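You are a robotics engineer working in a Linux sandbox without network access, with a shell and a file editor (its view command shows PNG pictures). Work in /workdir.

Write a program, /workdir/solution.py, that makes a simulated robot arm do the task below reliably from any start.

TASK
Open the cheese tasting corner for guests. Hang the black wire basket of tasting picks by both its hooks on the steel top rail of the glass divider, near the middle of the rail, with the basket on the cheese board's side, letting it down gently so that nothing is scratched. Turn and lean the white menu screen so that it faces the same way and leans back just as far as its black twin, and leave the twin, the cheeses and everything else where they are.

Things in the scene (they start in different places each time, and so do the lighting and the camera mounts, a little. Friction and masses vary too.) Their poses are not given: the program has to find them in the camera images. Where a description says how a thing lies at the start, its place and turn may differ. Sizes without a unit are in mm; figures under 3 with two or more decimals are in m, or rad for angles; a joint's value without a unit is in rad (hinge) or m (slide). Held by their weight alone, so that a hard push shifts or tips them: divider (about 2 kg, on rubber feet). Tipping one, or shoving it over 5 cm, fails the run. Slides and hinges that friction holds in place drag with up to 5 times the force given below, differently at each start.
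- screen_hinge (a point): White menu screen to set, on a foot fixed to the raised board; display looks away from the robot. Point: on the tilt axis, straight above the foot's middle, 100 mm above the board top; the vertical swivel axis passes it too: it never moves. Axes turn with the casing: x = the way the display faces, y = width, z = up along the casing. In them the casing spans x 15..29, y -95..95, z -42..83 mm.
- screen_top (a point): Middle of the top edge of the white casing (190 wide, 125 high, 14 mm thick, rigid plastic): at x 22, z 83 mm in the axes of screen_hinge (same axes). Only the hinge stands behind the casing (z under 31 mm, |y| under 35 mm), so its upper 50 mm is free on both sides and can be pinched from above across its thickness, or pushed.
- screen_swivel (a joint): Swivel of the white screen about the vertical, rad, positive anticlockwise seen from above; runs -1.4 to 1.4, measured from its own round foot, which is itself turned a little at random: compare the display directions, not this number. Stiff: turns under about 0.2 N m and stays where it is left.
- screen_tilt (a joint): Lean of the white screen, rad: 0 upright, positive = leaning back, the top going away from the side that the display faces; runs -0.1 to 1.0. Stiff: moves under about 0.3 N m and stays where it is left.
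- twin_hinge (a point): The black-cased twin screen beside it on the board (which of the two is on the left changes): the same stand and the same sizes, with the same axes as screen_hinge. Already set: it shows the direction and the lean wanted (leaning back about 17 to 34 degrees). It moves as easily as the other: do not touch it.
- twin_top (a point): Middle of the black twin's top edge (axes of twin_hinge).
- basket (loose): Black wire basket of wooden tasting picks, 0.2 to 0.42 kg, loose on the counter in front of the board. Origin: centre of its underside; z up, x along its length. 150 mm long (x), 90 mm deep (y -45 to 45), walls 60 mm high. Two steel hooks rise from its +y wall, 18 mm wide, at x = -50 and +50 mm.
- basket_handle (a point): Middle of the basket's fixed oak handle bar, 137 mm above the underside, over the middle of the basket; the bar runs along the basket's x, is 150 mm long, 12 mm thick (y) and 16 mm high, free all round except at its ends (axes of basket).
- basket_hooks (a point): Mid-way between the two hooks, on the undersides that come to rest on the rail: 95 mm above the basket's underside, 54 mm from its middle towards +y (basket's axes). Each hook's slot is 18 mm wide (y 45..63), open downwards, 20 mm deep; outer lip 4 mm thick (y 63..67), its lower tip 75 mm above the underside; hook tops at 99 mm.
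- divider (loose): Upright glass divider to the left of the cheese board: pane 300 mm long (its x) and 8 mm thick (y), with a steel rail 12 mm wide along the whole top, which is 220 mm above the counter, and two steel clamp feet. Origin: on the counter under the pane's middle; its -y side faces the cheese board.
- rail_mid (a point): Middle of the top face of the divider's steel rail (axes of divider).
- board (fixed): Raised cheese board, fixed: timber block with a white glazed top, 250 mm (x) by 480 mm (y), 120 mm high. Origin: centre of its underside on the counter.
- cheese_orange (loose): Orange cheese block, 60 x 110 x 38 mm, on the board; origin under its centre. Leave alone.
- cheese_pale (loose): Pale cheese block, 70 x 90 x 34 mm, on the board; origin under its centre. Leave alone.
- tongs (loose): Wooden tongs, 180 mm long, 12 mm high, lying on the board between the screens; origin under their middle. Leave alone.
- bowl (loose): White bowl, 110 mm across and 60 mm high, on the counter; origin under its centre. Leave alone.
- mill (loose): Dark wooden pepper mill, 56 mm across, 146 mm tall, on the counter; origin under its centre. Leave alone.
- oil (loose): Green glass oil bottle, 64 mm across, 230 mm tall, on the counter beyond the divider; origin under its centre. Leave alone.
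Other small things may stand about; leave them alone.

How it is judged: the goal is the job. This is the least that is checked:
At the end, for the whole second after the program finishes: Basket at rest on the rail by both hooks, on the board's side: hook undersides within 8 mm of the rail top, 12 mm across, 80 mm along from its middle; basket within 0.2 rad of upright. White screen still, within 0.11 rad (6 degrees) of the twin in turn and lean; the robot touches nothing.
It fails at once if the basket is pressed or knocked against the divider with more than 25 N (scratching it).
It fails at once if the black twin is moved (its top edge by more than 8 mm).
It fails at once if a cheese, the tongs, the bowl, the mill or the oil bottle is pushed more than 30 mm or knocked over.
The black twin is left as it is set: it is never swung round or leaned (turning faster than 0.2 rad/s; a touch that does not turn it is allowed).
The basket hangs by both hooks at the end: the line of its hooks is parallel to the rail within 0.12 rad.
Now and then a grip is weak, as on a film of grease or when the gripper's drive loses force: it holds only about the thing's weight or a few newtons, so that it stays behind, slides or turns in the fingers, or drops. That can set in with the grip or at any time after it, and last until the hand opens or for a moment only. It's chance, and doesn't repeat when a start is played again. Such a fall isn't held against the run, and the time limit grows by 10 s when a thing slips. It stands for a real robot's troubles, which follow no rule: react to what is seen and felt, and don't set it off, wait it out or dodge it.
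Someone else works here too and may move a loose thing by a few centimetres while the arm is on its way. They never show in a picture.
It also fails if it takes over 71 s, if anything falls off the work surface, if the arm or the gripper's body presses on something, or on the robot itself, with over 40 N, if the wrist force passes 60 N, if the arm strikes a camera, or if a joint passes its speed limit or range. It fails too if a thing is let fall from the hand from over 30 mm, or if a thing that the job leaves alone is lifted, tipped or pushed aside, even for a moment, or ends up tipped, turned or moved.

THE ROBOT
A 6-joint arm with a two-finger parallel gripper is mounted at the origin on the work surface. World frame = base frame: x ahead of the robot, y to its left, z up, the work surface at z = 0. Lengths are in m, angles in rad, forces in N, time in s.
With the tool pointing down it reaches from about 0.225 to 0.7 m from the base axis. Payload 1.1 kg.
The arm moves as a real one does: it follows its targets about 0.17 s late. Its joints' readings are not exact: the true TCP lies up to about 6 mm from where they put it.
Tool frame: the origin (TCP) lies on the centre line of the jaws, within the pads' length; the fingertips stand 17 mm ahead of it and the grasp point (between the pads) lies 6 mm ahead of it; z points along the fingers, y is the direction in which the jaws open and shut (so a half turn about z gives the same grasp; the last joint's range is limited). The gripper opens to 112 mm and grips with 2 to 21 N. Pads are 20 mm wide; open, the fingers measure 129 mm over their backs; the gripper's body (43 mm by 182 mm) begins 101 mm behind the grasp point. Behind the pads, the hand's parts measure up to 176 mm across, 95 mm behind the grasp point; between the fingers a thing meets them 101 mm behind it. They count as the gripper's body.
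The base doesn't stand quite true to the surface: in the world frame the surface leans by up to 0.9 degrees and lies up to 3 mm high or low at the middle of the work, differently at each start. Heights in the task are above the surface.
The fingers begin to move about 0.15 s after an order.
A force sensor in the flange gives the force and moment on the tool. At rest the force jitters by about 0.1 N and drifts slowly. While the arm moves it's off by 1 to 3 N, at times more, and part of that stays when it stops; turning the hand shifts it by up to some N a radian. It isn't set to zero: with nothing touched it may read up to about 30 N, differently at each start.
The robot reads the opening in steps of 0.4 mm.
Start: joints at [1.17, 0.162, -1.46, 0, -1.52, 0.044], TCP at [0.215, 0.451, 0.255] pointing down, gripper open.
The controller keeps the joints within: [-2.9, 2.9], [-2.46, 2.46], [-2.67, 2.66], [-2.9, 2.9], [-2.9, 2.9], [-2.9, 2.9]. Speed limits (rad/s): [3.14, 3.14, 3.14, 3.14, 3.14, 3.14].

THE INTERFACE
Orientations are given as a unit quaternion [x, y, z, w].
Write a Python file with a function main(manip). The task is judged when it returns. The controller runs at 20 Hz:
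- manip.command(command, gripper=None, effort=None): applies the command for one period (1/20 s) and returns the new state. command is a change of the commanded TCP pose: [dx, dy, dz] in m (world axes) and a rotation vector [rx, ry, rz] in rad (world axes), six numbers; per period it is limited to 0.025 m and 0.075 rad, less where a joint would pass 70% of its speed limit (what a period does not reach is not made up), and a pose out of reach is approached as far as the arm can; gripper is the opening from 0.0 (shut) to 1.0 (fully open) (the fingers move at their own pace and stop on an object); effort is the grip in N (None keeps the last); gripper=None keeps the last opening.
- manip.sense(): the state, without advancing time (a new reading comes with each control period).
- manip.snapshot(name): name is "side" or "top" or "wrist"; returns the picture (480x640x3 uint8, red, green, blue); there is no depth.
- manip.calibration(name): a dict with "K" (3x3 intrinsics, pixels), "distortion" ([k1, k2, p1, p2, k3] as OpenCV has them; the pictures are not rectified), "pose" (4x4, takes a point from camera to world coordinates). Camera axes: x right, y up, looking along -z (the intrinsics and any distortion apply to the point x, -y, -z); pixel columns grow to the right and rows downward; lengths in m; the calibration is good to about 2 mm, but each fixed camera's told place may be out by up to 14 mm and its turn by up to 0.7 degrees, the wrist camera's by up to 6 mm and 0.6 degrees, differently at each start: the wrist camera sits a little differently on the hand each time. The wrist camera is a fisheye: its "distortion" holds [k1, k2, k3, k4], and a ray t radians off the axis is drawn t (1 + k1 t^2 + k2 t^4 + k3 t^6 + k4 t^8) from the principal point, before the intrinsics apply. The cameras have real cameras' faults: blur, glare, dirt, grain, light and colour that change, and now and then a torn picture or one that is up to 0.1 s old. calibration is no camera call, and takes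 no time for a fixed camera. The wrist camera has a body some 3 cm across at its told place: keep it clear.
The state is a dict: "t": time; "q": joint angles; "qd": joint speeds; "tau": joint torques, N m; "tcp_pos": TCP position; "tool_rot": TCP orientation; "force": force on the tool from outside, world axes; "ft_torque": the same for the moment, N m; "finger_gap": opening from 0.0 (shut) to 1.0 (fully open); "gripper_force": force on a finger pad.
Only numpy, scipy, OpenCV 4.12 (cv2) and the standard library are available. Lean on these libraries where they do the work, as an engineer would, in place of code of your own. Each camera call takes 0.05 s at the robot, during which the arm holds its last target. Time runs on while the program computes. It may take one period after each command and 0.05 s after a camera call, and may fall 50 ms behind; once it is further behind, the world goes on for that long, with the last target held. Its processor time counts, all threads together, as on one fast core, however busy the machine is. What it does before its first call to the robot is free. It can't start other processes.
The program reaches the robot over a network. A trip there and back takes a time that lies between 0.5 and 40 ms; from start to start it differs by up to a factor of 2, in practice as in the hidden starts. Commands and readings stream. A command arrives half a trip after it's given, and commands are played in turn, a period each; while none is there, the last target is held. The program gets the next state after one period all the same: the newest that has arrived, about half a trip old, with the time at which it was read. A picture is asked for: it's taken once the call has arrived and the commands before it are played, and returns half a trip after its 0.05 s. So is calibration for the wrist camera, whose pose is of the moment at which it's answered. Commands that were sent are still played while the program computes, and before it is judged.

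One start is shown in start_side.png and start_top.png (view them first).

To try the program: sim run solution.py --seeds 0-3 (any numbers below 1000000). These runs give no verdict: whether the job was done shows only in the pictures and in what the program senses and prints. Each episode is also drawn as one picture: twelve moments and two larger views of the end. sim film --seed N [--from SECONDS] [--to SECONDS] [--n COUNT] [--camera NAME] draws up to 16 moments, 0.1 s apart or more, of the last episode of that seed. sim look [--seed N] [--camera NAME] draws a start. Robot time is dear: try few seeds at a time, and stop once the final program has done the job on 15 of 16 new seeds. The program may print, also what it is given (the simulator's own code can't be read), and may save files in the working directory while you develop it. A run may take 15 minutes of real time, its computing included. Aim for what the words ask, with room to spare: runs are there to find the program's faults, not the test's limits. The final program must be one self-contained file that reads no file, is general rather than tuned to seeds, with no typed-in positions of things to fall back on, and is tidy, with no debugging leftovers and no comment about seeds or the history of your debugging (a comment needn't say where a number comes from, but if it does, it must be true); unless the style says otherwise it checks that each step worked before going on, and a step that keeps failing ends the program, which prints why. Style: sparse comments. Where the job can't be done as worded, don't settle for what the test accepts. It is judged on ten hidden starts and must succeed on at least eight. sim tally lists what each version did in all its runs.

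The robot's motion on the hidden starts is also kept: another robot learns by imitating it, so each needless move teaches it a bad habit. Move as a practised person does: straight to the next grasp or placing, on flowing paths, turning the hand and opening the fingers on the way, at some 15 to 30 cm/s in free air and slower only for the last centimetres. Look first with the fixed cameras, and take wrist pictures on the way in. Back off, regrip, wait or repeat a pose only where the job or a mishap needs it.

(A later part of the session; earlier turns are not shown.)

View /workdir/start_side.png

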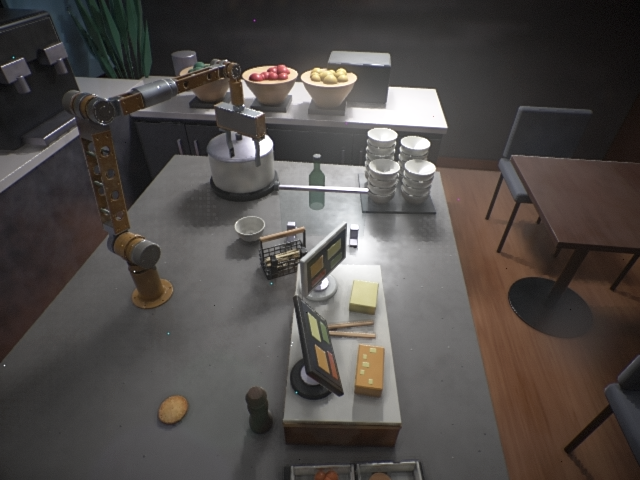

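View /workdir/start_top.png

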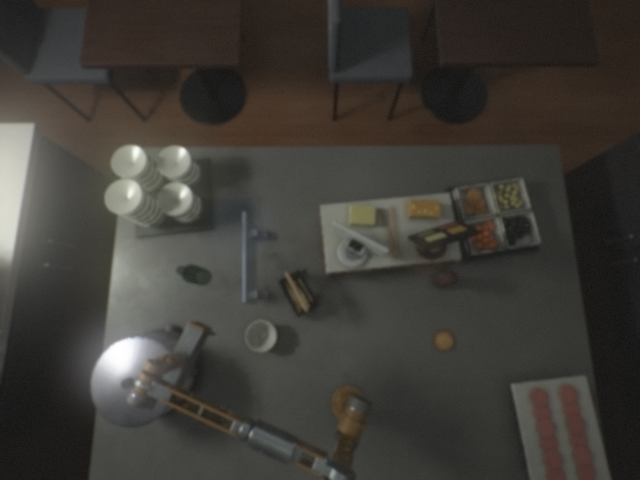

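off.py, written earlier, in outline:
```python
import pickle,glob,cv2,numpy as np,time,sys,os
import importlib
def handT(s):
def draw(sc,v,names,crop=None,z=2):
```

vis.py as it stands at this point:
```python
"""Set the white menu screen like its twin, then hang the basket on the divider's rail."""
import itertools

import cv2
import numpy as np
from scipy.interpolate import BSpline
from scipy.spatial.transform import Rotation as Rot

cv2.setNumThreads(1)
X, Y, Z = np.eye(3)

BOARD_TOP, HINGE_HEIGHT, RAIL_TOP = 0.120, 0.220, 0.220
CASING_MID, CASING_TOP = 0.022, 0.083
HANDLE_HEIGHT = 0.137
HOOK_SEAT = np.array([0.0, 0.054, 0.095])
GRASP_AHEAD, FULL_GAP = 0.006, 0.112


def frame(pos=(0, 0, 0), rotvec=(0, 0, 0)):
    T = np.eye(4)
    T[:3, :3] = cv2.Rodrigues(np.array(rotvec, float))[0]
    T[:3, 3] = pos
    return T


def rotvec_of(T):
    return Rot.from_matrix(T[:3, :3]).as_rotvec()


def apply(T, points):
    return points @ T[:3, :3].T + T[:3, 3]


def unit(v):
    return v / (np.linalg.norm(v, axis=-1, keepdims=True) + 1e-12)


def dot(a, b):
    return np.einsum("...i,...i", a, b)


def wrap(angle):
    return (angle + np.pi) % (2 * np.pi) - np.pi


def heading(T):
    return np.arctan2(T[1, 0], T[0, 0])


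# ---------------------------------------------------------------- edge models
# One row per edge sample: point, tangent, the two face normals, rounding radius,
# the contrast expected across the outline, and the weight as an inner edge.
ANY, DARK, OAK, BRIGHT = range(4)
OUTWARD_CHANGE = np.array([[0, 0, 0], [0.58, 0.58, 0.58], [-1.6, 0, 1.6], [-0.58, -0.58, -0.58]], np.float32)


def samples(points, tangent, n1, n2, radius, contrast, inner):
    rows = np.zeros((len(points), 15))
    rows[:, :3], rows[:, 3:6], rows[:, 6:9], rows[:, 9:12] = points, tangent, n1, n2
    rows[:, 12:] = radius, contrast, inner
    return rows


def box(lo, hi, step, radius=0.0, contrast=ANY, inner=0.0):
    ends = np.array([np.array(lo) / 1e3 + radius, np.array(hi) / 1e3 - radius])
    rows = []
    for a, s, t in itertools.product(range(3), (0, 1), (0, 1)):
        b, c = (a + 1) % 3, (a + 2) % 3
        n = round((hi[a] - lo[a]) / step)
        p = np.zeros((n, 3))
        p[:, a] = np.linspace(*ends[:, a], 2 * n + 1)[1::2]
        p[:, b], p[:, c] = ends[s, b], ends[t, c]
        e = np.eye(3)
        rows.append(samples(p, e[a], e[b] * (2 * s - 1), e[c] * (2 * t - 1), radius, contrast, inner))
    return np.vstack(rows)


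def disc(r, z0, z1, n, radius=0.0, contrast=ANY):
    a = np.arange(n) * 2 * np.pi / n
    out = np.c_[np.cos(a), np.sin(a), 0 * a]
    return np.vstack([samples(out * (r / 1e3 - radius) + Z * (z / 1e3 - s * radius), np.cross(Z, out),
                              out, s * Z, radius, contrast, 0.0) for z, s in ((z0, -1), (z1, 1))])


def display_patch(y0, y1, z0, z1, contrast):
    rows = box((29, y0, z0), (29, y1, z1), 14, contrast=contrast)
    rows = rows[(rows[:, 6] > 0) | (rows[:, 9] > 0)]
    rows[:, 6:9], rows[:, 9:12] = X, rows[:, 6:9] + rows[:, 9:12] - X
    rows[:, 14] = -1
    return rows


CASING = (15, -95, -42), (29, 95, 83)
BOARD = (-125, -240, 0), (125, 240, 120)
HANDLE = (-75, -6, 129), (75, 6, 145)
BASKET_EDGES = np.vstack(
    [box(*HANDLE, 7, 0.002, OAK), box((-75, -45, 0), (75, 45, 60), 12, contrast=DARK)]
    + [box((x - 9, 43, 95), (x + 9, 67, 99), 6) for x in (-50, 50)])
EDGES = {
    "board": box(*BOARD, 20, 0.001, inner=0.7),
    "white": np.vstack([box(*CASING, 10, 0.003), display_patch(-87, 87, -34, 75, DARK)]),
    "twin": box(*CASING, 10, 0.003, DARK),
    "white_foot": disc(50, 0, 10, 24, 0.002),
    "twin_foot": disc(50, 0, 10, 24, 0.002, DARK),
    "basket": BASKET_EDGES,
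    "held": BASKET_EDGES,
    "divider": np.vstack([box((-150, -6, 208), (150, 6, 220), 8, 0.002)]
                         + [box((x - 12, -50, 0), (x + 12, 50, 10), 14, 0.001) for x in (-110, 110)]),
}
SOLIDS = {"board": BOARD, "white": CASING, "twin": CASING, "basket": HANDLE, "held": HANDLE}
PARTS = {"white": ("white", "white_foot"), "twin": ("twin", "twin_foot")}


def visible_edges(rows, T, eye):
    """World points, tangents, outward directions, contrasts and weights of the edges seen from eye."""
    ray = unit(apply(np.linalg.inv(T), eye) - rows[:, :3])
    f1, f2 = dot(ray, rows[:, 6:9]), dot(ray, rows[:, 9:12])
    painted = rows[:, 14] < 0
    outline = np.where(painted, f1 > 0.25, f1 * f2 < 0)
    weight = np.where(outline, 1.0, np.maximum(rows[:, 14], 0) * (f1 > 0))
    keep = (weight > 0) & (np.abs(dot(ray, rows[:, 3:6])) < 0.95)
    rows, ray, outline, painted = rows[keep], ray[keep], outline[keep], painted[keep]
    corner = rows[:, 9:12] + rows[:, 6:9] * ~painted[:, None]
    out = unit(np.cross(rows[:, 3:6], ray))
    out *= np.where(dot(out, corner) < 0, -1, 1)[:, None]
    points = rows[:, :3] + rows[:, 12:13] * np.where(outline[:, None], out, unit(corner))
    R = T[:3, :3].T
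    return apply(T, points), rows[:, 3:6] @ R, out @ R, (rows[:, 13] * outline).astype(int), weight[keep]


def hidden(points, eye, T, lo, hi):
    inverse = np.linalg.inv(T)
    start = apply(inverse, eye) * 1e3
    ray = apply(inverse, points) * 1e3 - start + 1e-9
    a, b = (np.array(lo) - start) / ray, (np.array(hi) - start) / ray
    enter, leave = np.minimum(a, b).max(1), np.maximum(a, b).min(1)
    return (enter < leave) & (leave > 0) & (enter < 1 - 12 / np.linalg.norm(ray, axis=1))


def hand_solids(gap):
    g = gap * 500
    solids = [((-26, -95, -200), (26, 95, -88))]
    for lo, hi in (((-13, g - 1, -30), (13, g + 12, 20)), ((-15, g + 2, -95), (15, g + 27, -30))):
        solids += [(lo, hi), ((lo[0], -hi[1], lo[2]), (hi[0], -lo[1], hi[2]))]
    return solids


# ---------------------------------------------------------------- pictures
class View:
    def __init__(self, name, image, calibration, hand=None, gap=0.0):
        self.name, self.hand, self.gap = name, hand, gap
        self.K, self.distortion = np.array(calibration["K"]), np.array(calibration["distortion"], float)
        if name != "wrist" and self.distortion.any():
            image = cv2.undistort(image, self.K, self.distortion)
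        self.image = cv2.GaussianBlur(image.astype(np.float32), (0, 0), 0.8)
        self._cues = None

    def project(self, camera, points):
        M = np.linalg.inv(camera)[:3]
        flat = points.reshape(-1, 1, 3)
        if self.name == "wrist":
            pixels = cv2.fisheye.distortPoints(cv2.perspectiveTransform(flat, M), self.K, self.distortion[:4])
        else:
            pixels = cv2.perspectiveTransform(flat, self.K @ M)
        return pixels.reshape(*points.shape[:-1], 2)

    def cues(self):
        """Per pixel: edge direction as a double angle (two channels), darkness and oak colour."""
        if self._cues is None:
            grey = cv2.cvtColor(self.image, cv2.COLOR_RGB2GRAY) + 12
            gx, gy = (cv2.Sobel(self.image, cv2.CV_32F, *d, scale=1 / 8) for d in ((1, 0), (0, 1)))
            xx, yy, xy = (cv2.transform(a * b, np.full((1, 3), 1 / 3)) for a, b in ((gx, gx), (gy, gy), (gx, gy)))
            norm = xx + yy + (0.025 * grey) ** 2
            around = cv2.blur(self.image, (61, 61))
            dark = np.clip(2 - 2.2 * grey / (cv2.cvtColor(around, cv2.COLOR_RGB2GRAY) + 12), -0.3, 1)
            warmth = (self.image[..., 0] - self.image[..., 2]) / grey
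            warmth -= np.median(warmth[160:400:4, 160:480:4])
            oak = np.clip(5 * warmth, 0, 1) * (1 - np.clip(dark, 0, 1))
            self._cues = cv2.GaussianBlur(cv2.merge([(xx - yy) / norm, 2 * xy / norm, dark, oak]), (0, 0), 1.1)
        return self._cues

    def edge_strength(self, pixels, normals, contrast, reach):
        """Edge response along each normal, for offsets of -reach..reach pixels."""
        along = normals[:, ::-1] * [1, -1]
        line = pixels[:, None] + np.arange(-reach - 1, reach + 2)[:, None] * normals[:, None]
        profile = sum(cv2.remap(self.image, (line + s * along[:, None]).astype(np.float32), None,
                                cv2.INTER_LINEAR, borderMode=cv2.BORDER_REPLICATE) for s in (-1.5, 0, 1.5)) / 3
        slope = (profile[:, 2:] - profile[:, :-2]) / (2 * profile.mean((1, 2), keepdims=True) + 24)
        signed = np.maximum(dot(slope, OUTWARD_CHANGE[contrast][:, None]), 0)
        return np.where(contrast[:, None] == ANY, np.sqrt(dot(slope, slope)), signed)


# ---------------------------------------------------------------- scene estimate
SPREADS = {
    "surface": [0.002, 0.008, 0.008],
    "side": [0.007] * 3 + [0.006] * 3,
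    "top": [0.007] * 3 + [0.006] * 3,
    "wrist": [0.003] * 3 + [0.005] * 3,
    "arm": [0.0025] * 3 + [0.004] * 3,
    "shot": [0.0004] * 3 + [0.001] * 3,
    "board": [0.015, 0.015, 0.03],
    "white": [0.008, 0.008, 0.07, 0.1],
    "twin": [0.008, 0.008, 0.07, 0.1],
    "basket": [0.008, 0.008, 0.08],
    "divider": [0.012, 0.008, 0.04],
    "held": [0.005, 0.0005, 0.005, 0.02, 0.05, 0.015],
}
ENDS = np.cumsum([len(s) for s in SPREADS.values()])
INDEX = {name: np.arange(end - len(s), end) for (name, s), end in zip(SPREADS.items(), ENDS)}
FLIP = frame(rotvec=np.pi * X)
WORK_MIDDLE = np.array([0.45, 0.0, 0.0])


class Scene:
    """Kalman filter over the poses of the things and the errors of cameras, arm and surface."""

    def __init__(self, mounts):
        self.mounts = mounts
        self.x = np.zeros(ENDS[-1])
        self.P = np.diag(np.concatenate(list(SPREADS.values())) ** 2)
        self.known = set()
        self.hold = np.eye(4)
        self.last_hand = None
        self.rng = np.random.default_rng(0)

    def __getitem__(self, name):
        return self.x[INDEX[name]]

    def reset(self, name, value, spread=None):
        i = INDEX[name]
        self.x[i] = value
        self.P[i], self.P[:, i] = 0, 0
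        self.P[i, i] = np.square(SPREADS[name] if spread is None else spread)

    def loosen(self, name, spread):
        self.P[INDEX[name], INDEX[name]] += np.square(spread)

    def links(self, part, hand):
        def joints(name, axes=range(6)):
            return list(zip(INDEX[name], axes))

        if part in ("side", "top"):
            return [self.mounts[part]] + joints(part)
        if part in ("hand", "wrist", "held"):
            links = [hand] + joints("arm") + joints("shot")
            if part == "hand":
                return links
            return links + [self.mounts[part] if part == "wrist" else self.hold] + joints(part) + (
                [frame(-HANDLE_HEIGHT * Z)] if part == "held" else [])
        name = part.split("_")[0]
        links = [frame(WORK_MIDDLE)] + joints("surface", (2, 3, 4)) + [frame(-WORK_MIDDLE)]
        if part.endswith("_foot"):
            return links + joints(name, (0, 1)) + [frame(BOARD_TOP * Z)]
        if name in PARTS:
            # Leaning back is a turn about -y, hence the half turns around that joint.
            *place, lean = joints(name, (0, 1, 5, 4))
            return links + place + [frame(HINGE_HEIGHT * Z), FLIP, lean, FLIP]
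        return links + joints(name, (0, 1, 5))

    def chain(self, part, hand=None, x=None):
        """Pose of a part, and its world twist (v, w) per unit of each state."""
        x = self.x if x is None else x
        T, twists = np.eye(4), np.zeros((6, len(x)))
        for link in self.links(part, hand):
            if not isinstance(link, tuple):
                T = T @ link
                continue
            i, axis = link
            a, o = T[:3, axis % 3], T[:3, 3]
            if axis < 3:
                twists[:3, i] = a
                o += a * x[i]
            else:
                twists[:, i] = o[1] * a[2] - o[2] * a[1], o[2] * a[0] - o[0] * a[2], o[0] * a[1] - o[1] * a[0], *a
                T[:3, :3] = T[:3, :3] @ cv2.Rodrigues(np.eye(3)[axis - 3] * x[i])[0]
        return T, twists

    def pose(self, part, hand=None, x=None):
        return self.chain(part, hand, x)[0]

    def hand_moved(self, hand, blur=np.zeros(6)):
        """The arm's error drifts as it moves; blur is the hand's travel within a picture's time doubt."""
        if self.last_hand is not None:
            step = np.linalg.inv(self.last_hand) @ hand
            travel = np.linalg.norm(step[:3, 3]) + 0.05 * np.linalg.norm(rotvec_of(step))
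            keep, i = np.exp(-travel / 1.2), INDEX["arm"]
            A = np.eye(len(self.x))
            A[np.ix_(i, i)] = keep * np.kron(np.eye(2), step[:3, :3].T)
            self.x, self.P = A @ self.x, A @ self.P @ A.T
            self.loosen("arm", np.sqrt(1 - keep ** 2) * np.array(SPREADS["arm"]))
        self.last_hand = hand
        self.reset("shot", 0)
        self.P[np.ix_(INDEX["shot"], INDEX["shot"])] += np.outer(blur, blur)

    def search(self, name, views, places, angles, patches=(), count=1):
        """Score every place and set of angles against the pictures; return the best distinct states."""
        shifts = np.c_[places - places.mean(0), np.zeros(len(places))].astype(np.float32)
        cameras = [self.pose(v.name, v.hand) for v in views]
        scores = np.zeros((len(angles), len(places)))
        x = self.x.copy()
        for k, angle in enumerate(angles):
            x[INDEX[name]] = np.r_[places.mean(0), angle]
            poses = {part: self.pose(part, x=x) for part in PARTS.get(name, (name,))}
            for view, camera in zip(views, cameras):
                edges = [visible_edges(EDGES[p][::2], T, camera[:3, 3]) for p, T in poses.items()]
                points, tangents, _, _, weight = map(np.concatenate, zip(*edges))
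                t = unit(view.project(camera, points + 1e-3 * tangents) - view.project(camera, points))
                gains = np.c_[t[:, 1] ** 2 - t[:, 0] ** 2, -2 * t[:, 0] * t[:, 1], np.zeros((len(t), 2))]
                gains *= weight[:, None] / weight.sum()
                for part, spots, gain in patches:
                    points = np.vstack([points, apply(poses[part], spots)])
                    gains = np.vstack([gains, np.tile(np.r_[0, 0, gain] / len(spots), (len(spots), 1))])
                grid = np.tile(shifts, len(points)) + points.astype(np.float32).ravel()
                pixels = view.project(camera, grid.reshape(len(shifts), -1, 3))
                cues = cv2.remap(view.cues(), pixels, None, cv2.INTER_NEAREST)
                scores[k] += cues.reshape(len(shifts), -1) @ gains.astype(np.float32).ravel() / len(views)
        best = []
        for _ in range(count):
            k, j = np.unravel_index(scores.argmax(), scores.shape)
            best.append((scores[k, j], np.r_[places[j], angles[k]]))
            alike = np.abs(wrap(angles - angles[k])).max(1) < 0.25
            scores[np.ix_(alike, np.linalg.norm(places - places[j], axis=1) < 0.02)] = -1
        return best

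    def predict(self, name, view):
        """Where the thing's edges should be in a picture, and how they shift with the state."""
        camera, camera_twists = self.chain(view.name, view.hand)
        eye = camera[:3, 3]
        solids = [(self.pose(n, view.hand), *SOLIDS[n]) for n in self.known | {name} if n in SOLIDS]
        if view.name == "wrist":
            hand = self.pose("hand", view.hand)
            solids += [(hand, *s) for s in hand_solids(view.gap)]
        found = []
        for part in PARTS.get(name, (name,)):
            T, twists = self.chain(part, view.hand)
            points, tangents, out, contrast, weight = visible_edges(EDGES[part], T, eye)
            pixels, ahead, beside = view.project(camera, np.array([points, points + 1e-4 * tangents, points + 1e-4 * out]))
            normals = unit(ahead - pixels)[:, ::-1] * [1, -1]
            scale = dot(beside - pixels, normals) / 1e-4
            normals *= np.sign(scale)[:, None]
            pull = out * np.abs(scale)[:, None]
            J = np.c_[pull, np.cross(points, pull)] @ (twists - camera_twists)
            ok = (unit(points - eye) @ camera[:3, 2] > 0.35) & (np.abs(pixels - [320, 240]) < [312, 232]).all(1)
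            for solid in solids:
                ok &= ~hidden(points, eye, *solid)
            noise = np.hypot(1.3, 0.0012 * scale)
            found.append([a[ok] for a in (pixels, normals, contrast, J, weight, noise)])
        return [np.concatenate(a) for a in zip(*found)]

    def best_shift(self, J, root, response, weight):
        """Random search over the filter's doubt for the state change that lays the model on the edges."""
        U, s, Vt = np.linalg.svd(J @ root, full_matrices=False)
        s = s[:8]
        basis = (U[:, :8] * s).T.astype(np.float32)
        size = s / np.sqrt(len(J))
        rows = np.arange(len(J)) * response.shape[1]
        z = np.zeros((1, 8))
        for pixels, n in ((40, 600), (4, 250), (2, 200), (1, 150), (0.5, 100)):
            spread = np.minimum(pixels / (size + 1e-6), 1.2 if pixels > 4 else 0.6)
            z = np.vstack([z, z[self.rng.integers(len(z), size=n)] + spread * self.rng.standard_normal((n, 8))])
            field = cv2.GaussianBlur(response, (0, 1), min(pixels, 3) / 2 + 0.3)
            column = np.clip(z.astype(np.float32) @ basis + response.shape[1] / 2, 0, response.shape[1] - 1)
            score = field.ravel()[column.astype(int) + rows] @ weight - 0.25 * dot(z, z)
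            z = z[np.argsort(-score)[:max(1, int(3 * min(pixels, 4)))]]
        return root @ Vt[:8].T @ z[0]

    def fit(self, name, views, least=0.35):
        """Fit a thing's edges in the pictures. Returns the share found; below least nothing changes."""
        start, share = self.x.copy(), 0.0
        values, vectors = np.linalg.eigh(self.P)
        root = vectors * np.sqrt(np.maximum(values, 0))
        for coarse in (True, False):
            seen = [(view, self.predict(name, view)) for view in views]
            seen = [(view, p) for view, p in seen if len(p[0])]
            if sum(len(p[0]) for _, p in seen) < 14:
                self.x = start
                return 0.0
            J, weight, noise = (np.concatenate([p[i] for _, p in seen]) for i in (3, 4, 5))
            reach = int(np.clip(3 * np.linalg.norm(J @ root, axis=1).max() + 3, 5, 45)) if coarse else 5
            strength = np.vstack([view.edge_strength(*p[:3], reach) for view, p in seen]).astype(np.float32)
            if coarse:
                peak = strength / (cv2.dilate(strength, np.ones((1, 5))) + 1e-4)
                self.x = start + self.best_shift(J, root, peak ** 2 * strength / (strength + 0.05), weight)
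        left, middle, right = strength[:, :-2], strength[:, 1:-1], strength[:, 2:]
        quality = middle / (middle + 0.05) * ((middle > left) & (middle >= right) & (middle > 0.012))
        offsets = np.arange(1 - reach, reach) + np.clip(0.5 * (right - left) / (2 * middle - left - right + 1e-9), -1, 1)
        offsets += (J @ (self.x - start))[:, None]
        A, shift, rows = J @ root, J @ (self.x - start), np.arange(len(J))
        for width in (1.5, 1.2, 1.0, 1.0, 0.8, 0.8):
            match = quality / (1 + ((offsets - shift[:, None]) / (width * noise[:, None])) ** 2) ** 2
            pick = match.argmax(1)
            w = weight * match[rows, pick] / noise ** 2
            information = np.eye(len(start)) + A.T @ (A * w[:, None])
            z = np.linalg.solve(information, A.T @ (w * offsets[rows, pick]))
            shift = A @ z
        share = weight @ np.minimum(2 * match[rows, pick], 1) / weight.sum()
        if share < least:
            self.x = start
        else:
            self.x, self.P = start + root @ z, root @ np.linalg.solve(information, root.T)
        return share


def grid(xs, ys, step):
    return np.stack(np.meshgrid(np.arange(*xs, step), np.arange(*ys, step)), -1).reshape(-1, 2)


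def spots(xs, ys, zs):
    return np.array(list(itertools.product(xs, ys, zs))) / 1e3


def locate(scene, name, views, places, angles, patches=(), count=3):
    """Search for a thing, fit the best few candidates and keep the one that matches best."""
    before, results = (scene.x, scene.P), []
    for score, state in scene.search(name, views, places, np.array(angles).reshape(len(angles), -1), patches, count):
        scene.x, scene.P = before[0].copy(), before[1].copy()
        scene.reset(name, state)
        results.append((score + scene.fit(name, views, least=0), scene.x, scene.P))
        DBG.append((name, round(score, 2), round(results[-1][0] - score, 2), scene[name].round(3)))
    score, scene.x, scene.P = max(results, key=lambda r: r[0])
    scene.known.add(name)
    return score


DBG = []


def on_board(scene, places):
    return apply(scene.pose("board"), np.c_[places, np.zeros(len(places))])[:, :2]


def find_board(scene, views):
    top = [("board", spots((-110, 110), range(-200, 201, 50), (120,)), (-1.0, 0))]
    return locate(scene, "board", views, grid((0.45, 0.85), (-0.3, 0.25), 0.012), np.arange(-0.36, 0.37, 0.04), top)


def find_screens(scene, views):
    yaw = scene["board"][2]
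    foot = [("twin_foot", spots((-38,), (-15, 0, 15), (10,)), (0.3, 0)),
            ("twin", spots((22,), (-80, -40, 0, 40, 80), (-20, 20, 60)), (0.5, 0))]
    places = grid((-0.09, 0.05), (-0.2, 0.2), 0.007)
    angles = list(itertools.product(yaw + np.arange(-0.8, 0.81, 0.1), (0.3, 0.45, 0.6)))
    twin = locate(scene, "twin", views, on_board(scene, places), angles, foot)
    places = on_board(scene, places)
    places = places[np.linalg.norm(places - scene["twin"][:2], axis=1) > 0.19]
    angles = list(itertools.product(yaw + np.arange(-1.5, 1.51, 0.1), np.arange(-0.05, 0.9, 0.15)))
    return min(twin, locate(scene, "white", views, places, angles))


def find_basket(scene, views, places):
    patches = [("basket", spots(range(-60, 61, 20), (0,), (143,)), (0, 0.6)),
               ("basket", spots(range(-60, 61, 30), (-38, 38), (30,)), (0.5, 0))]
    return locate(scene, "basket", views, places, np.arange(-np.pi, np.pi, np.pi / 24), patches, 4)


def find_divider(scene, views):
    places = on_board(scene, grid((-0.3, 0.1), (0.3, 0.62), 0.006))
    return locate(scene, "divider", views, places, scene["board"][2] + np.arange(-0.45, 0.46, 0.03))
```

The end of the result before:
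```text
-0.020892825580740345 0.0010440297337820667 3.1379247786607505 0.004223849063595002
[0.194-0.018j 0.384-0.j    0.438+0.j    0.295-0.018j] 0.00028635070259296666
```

```bash
cd /workdir; python3 - <<'E'
s=open('vis.py').read()
a=s.index('def locate'); b=s.index('DBG = []')
s=s[:a]+'''def locate(scene, name, views, places, angles, patches=(), count=3):
    """Search for a thing, fit the best few candidates and keep the one that matches best."""
    before, results = (scene.x, scene.P), []
    for score, state in scene.search(name, views, places, np.array(angles).reshape(len(angles), -1), patches, count):
        scene.x, scene.P = before[0].copy(), before[1].copy()
        scene.reset(name, state)
        share = np.mean([scene.fit(name, [v], 0) for v in views]) if name == "board" else scene.fit(name, views, 0)
        results.append((share + 0.4 * score, scene.x, scene.P))
        DBG.append((name, round(score, 2), round(share, 2), scene[name].round(3)))
    score, scene.x, scene.P = max(results, key=lambda r: r[0])
    scene.known.add(name)
    return score


'''+s[b:]
s=s.replace("axis=1) < 0.02)] = -1","axis=1) < 0.03)] = -1")
open('vis.py','w').write(s)
E
cat > off2.py <<'E'
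from off import *
log,pics=pickle.load(open(sorted(glob.glob('d/s_*'))[-1],'rb'))
cs={p['n']:p['c'] for p in pics[:3]}
sc,vs=first({p['n']:p['im'] for p in pics[:3]},cs,pics[2]['e'])
out=[]
for p in pics[2:]:
    H=handT(p['b']); blur=np.zeros(6)
    if p['tag']=='move':
        D=np.linalg.inv(H)@handT(p['a']); blur=np.r_[D[:3,3],rotvec_of(D)]*.5
    t=time.process_time()
    v=View('wrist',p['im'],cs['wrist'],H,p['b']['finger_gap']); sc.hand_moved(H,blur)
    if 10.5<p['a']['t']<12: sc.loosen('basket',[.015,.015,.1])
    sh=[sc.fit(n,[v]) for n in ('board','white','twin','basket','divider')]
    print(p['tag'],round(p['a']['t'],1),np.array(sh).round(2),'%.3f'%(time.process_time()-t),sc['white'],sc['twin'],sc['basket'],sc['divider'])
    print('      ',sc['wrist']*1e3,sc['arm']*1e3,sc['surface']*1e3, 'delay/Δ %.2f'%(sc['shot']@blur/(blur@blur+1e-12)*.5))
    if p['tag']=='still': out.append(draw(sc,v,sc.known,(160,0,640,400),2))
cv2.imwrite('pics/o0.png',np.vstack([np.hstack([out[0],out[2]]),np.hstack([out[3],out[4]])]))
cv2.imwrite('pics/o1.png',np.vstack([np.hstack([out[5],out[6]]),np.hstack([out[7],out[8]])]))
E
export OPENBLAS_NUM_THREADS=1; python3 off2.py
```

View /workdir/pics/o0.png

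View /workdir/pics/o1.png

```text
   board 0.78 0.9 [ 0.697 -0.041  0.017]
   board 0.57 0.91 [ 0.694 -0.034  0.019]
   board 0.57 0.91 [ 0.696 -0.047  0.014]
   twin 1.0 0.6 [ 0.632 -0.186  0.377  0.364]
   twin 0.75 0.59 [ 0.631 -0.185  0.384  0.373]
   twin 0.74 0.61 [ 0.639 -0.196  0.353  0.407]
   white 0.5 0.64 [ 0.639  0.095 -0.787  0.105]
   white 0.34 0.59 [ 0.639  0.081 -0.766  0.152]
   white 0.33 0.52 [ 0.641  0.084 -0.852  0.133]
   basket 1.42 0.76 [ 0.453 -0.159 -1.013]
   basket 1.38 0.6 [ 0.454 -0.159  2.129]
   basket 1.1 0.76 [ 0.457 -0.166 -1.01 ]
   basket 1.04 0.6 [ 0.458 -0.166  2.129]
   divider 0.56 0.82 [0.58  0.425 0.033]
   divider 0.45 0.82 [0.585 0.426 0.032]
   divider 0.45 0.81 [0.575 0.425 0.034]
[0.241 0.731 0.549 0.338]
still 0.1 [0.67 0.69 0.   0.   0.67] 0.043 [ 0.638  0.093 -0.786  0.106] [ 0.631 -0.187  0.38   0.36 ] [ 0.453 -0.16  -1.01 ] [0.577 0.422 0.03 ]
       [ 0.157 -1.606 -0.565 -0.169 -1.642 -0.387] [ 1.182  0.111 -0.104  1.069 -0.59   0.04 ] [-0.208  1.676 -1.817] delay/Δ 0.00
still 1.5 [0.77 0.85 0.54 0.   0.51] 0.049 [ 0.638  0.093 -0.789  0.106] [ 0.631 -0.186  0.375  0.361] [ 0.453 -0.16  -1.011] [0.577 0.422 0.031]
       [-0.172 -1.671 -0.668 -0.187 -1.312 -0.134] [ 1.416  0.001 -0.159  0.504 -0.877 -0.068] [-0.183  1.983 -2.813] delay/Δ 0.00
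move 1.9 [0.75 0.84 0.57 0.   0.55] 0.045 [ 0.638  0.093 -0.791  0.105] [ 0.631 -0.186  0.371  0.362] [ 0.453 -0.16  -1.011] [0.577 0.422 0.031]
       [-0.342 -1.654 -0.634 -0.216 -0.981 -0.127] [ 1.538 -0.086 -0.139  0.244 -1.022 -0.108] [-0.153  2.113 -3.33 ] delay/Δ 0.82
move 2.3 [0.75 0.79 0.36 0.   0.75] 0.045 [ 0.638  0.093 -0.793  0.103] [ 0.631 -0.186  0.369  0.363] [ 0.453 -0.16  -1.012] [0.577 0.422 0.031]
       [-0.297 -1.284 -0.777  0.262 -1.013 -0.459] [ 1.374 -0.237 -0.522  0.099 -0.849 -0.327] [-0.198  2.359 -3.194] delay/Δ 0.81
move 2.7 [0.73 0.74 0.4  0.72 0.52] 0.046 [ 0.638  0.093 -0.795  0.104] [ 0.631 -0.186  0.366  0.364] [ 0.452 -0.159 -1.012] [0.577 0.422 0.031]
       [-0.311 -1.276 -0.854  0.888 -0.688 -0.856] [ 1.22  -0.18  -0.629 -0.459 -0.698 -0.972] [-0.268  2.998 -3.321] delay/Δ 0.77
move 3.1 [0.83 0.66 0.59 0.68 0.58] 0.048 [ 0.638  0.094 -0.796  0.103] [ 0.631 -0.185  0.364  0.362] [ 0.452 -0.158 -1.012] [0.577 0.422 0.032]
       [-0.048 -0.62  -1.451  1.931 -1.721 -1.921] [ 0.907 -0.219 -1.658 -0.323  0.224 -1.747] [-0.51   4.037 -2.997] delay/Δ 0.84
move 3.5 [0.81 0.64 0.53 0.75 0.58] 0.051 [ 0.638  0.094 -0.799  0.103] [ 0.631 -0.184  0.363  0.361] [ 0.451 -0.158 -1.011] [0.577 0.422 0.032]
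       [-0.125 -0.537 -1.575  2.49  -2.339 -2.457] [ 1.013 -0.136 -1.658 -0.39   1.036 -2.507] [-0.586  4.439 -2.767] delay/Δ 0.84
move 3.8 [0.88 0.62 0.49 0.8  0.52] 0.051 [ 0.637  0.093 -0.802  0.103] [ 0.631 -0.185  0.363  0.363] [ 0.451 -0.158 -1.01 ] [0.577 0.422 0.033]
       [-0.608  0.081 -1.272  2.383 -2.354 -2.97 ] [ 1.272 -0.782 -1.319 -0.08   1.501 -3.315] [-0.565  4.288 -2.772] delay/Δ 0.60
still 4.4 [0.84 0.65 0.5  0.79 0.57] 0.051 [ 0.637  0.094 -0.804  0.102] [ 0.631 -0.185  0.364  0.363] [ 0.45  -0.158 -1.01 ] [0.577 0.422 0.033]
       [-0.542 -0.147 -1.338  2.694 -2.745 -2.831] [ 1.268 -0.449 -1.317 -0.195  1.891 -3.056] [-0.579  4.395 -2.521] delay/Δ 0.00
still 6.0 [0.94 0.58 0.46 0.61 0.62] 0.047 [ 0.637  0.094 -0.805  0.104] [ 0.63  -0.184  0.363  0.365] [ 0.45  -0.158 -1.01 ] [0.576 0.422 0.033]
       [-0.453 -0.214 -1.567  2.526 -3.039 -2.987] [ 1.405 -0.253 -1.632  0.1    1.424 -3.186] [-0.648  4.768 -1.642] delay/Δ 0.00
still 8.1 [0.72 0.65 0.32 0.64 0.54] 0.048 [ 0.637  0.092 -0.807  0.106] [ 0.63  -0.186  0.362  0.365] [ 0.45  -0.16  -1.011] [0.577 0.42  0.032]
       [ 1.065  1.338 -1.029  2.974 -0.477 -2.066] [ 1.837  1.804 -1.526 -0.739  3.05  -3.131] [-0.629  4.309 -2.245] delay/Δ 0.00
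still 10.2 [0.86 0.67 0.45 0.76 0.56] 0.052 [ 0.637  0.092 -0.808  0.106] [ 0.63  -0.186  0.361  0.369] [ 0.45  -0.159 -1.01 ] [0.577 0.42  0.031]
       [ 1.178  1.083 -1.306  3.184 -0.614 -1.725] [ 2.358  0.507 -1.703  0.859  1.818 -2.142] [-0.717  4.988 -2.036] delay/Δ 0.00
still 11.8 [0.99 0.   0.33 0.8  0.  ] 0.030 [ 0.637  0.092 -0.808  0.106] [ 0.63  -0.186  0.361  0.369] [ 0.437 -0.138 -1.004] [0.577 0.42  0.032]
       [ 1.225  1.226 -1.433  3.484 -0.648 -1.677] [ 1.742  0.551 -1.922  0.578  2.33  -1.651] [-0.774  5.413 -2.262] delay/Δ 0.00
still 13.9 [0.95 0.76 0.   0.67 0.64] 0.037 [ 0.638  0.092 -0.809  0.104] [ 0.631 -0.186  0.361  0.369] [ 0.437 -0.138 -1.005] [0.578 0.42  0.031]
       [ 1.263  0.648 -1.643  3.451  0.268 -1.418] [ 1.373  0.852 -2.019 -1.766  2.84  -1.71 ] [-0.818  4.889 -2.371] delay/Δ 0.00
move 14.3 [0.97 0.72 0.   0.6  0.6 ] 0.033 [ 0.638  0.092 -0.808  0.103] [ 0.631 -0.186  0.361  0.369] [ 0.437 -0.138 -1.006] [0.578 0.42  0.031]
       [ 1.169  0.651 -1.583  3.539  0.542 -1.284] [ 1.302  0.875 -1.823 -1.931  3.177 -1.513] [-0.795  4.832 -2.494] delay/Δ 0.72
move 14.7 [0.97 0.59 0.   0.38 0.61] 0.031 [ 0.638  0.092 -0.808  0.103] [ 0.631 -0.186  0.361  0.368] [ 0.437 -0.138 -1.005] [0.578 0.42  0.032]
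       [ 1.016  0.801 -1.446  3.814  0.785 -1.267] [ 0.972  1.206 -1.316 -2.402  3.081 -1.356] [-0.75   4.954 -2.778] delay/Δ 0.66
move 15.1 [0.86 0.   0.   0.49 0.61] 0.025 [ 0.638  0.092 -0.809  0.103] [ 0.631 -0.186  0.361  0.368] [ 0.437 -0.138 -1.005] [0.578 0.42  0.032]
       [ 1.16   0.85  -1.405  4.118  0.872 -1.047] [ 0.933  1.351 -1.069 -2.583  2.697 -0.845] [-0.737  5.037 -3.063] delay/Δ 0.68
move 15.4 [0.67 0.   0.   0.7  0.58] 0.025 [ 0.638  0.092 -0.809  0.103] [ 0.631 -0.186  0.361  0.368] [ 0.437 -0.138 -1.006] [0.578 0.42  0.031]
       [ 1.314  0.967 -1.332  4.551  0.808 -0.892] [ 0.72   1.553 -0.628 -2.585  1.922 -0.414] [-0.706  5.397 -3.362] delay/Δ 0.70
move 15.8 [0.57 0.   0.   0.73 0.64] 0.027 [ 0.638  0.092 -0.808  0.103] [ 0.631 -0.186  0.361  0.368] [ 0.437 -0.138 -1.007] [0.578 0.42  0.032]
       [ 0.925  1.03  -1.158  4.83   1.431 -0.878] [-0.146  1.559  0.062 -3.31   1.735 -0.256] [-0.645  5.642 -3.928] delay/Δ 0.68
move 16.2 [0.77 0.   0.   0.72 0.72] 0.026 [ 0.638  0.093 -0.808  0.103] [ 0.631 -0.186  0.361  0.368] [ 0.437 -0.138 -1.008] [0.578 0.42  0.032]
       [ 0.791  1.028 -1.105  5.037  1.786 -0.698] [-0.441  1.303  0.285 -3.49   1.588  0.005] [-0.624  5.74  -4.336] delay/Δ 0.60
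still 17.0 [0.82 0.   0.61 0.73 0.68] 0.032 [ 0.638  0.093 -0.808  0.103] [ 0.631 -0.186  0.361  0.368] [ 0.437 -0.138 -1.008] [0.578 0.42  0.032]
       [ 0.734  0.981 -1.021  4.896  1.905 -0.838] [-0.576  1.289  0.707 -3.942  1.05  -0.397] [-0.576  5.96  -4.474] delay/Δ 0.00
```

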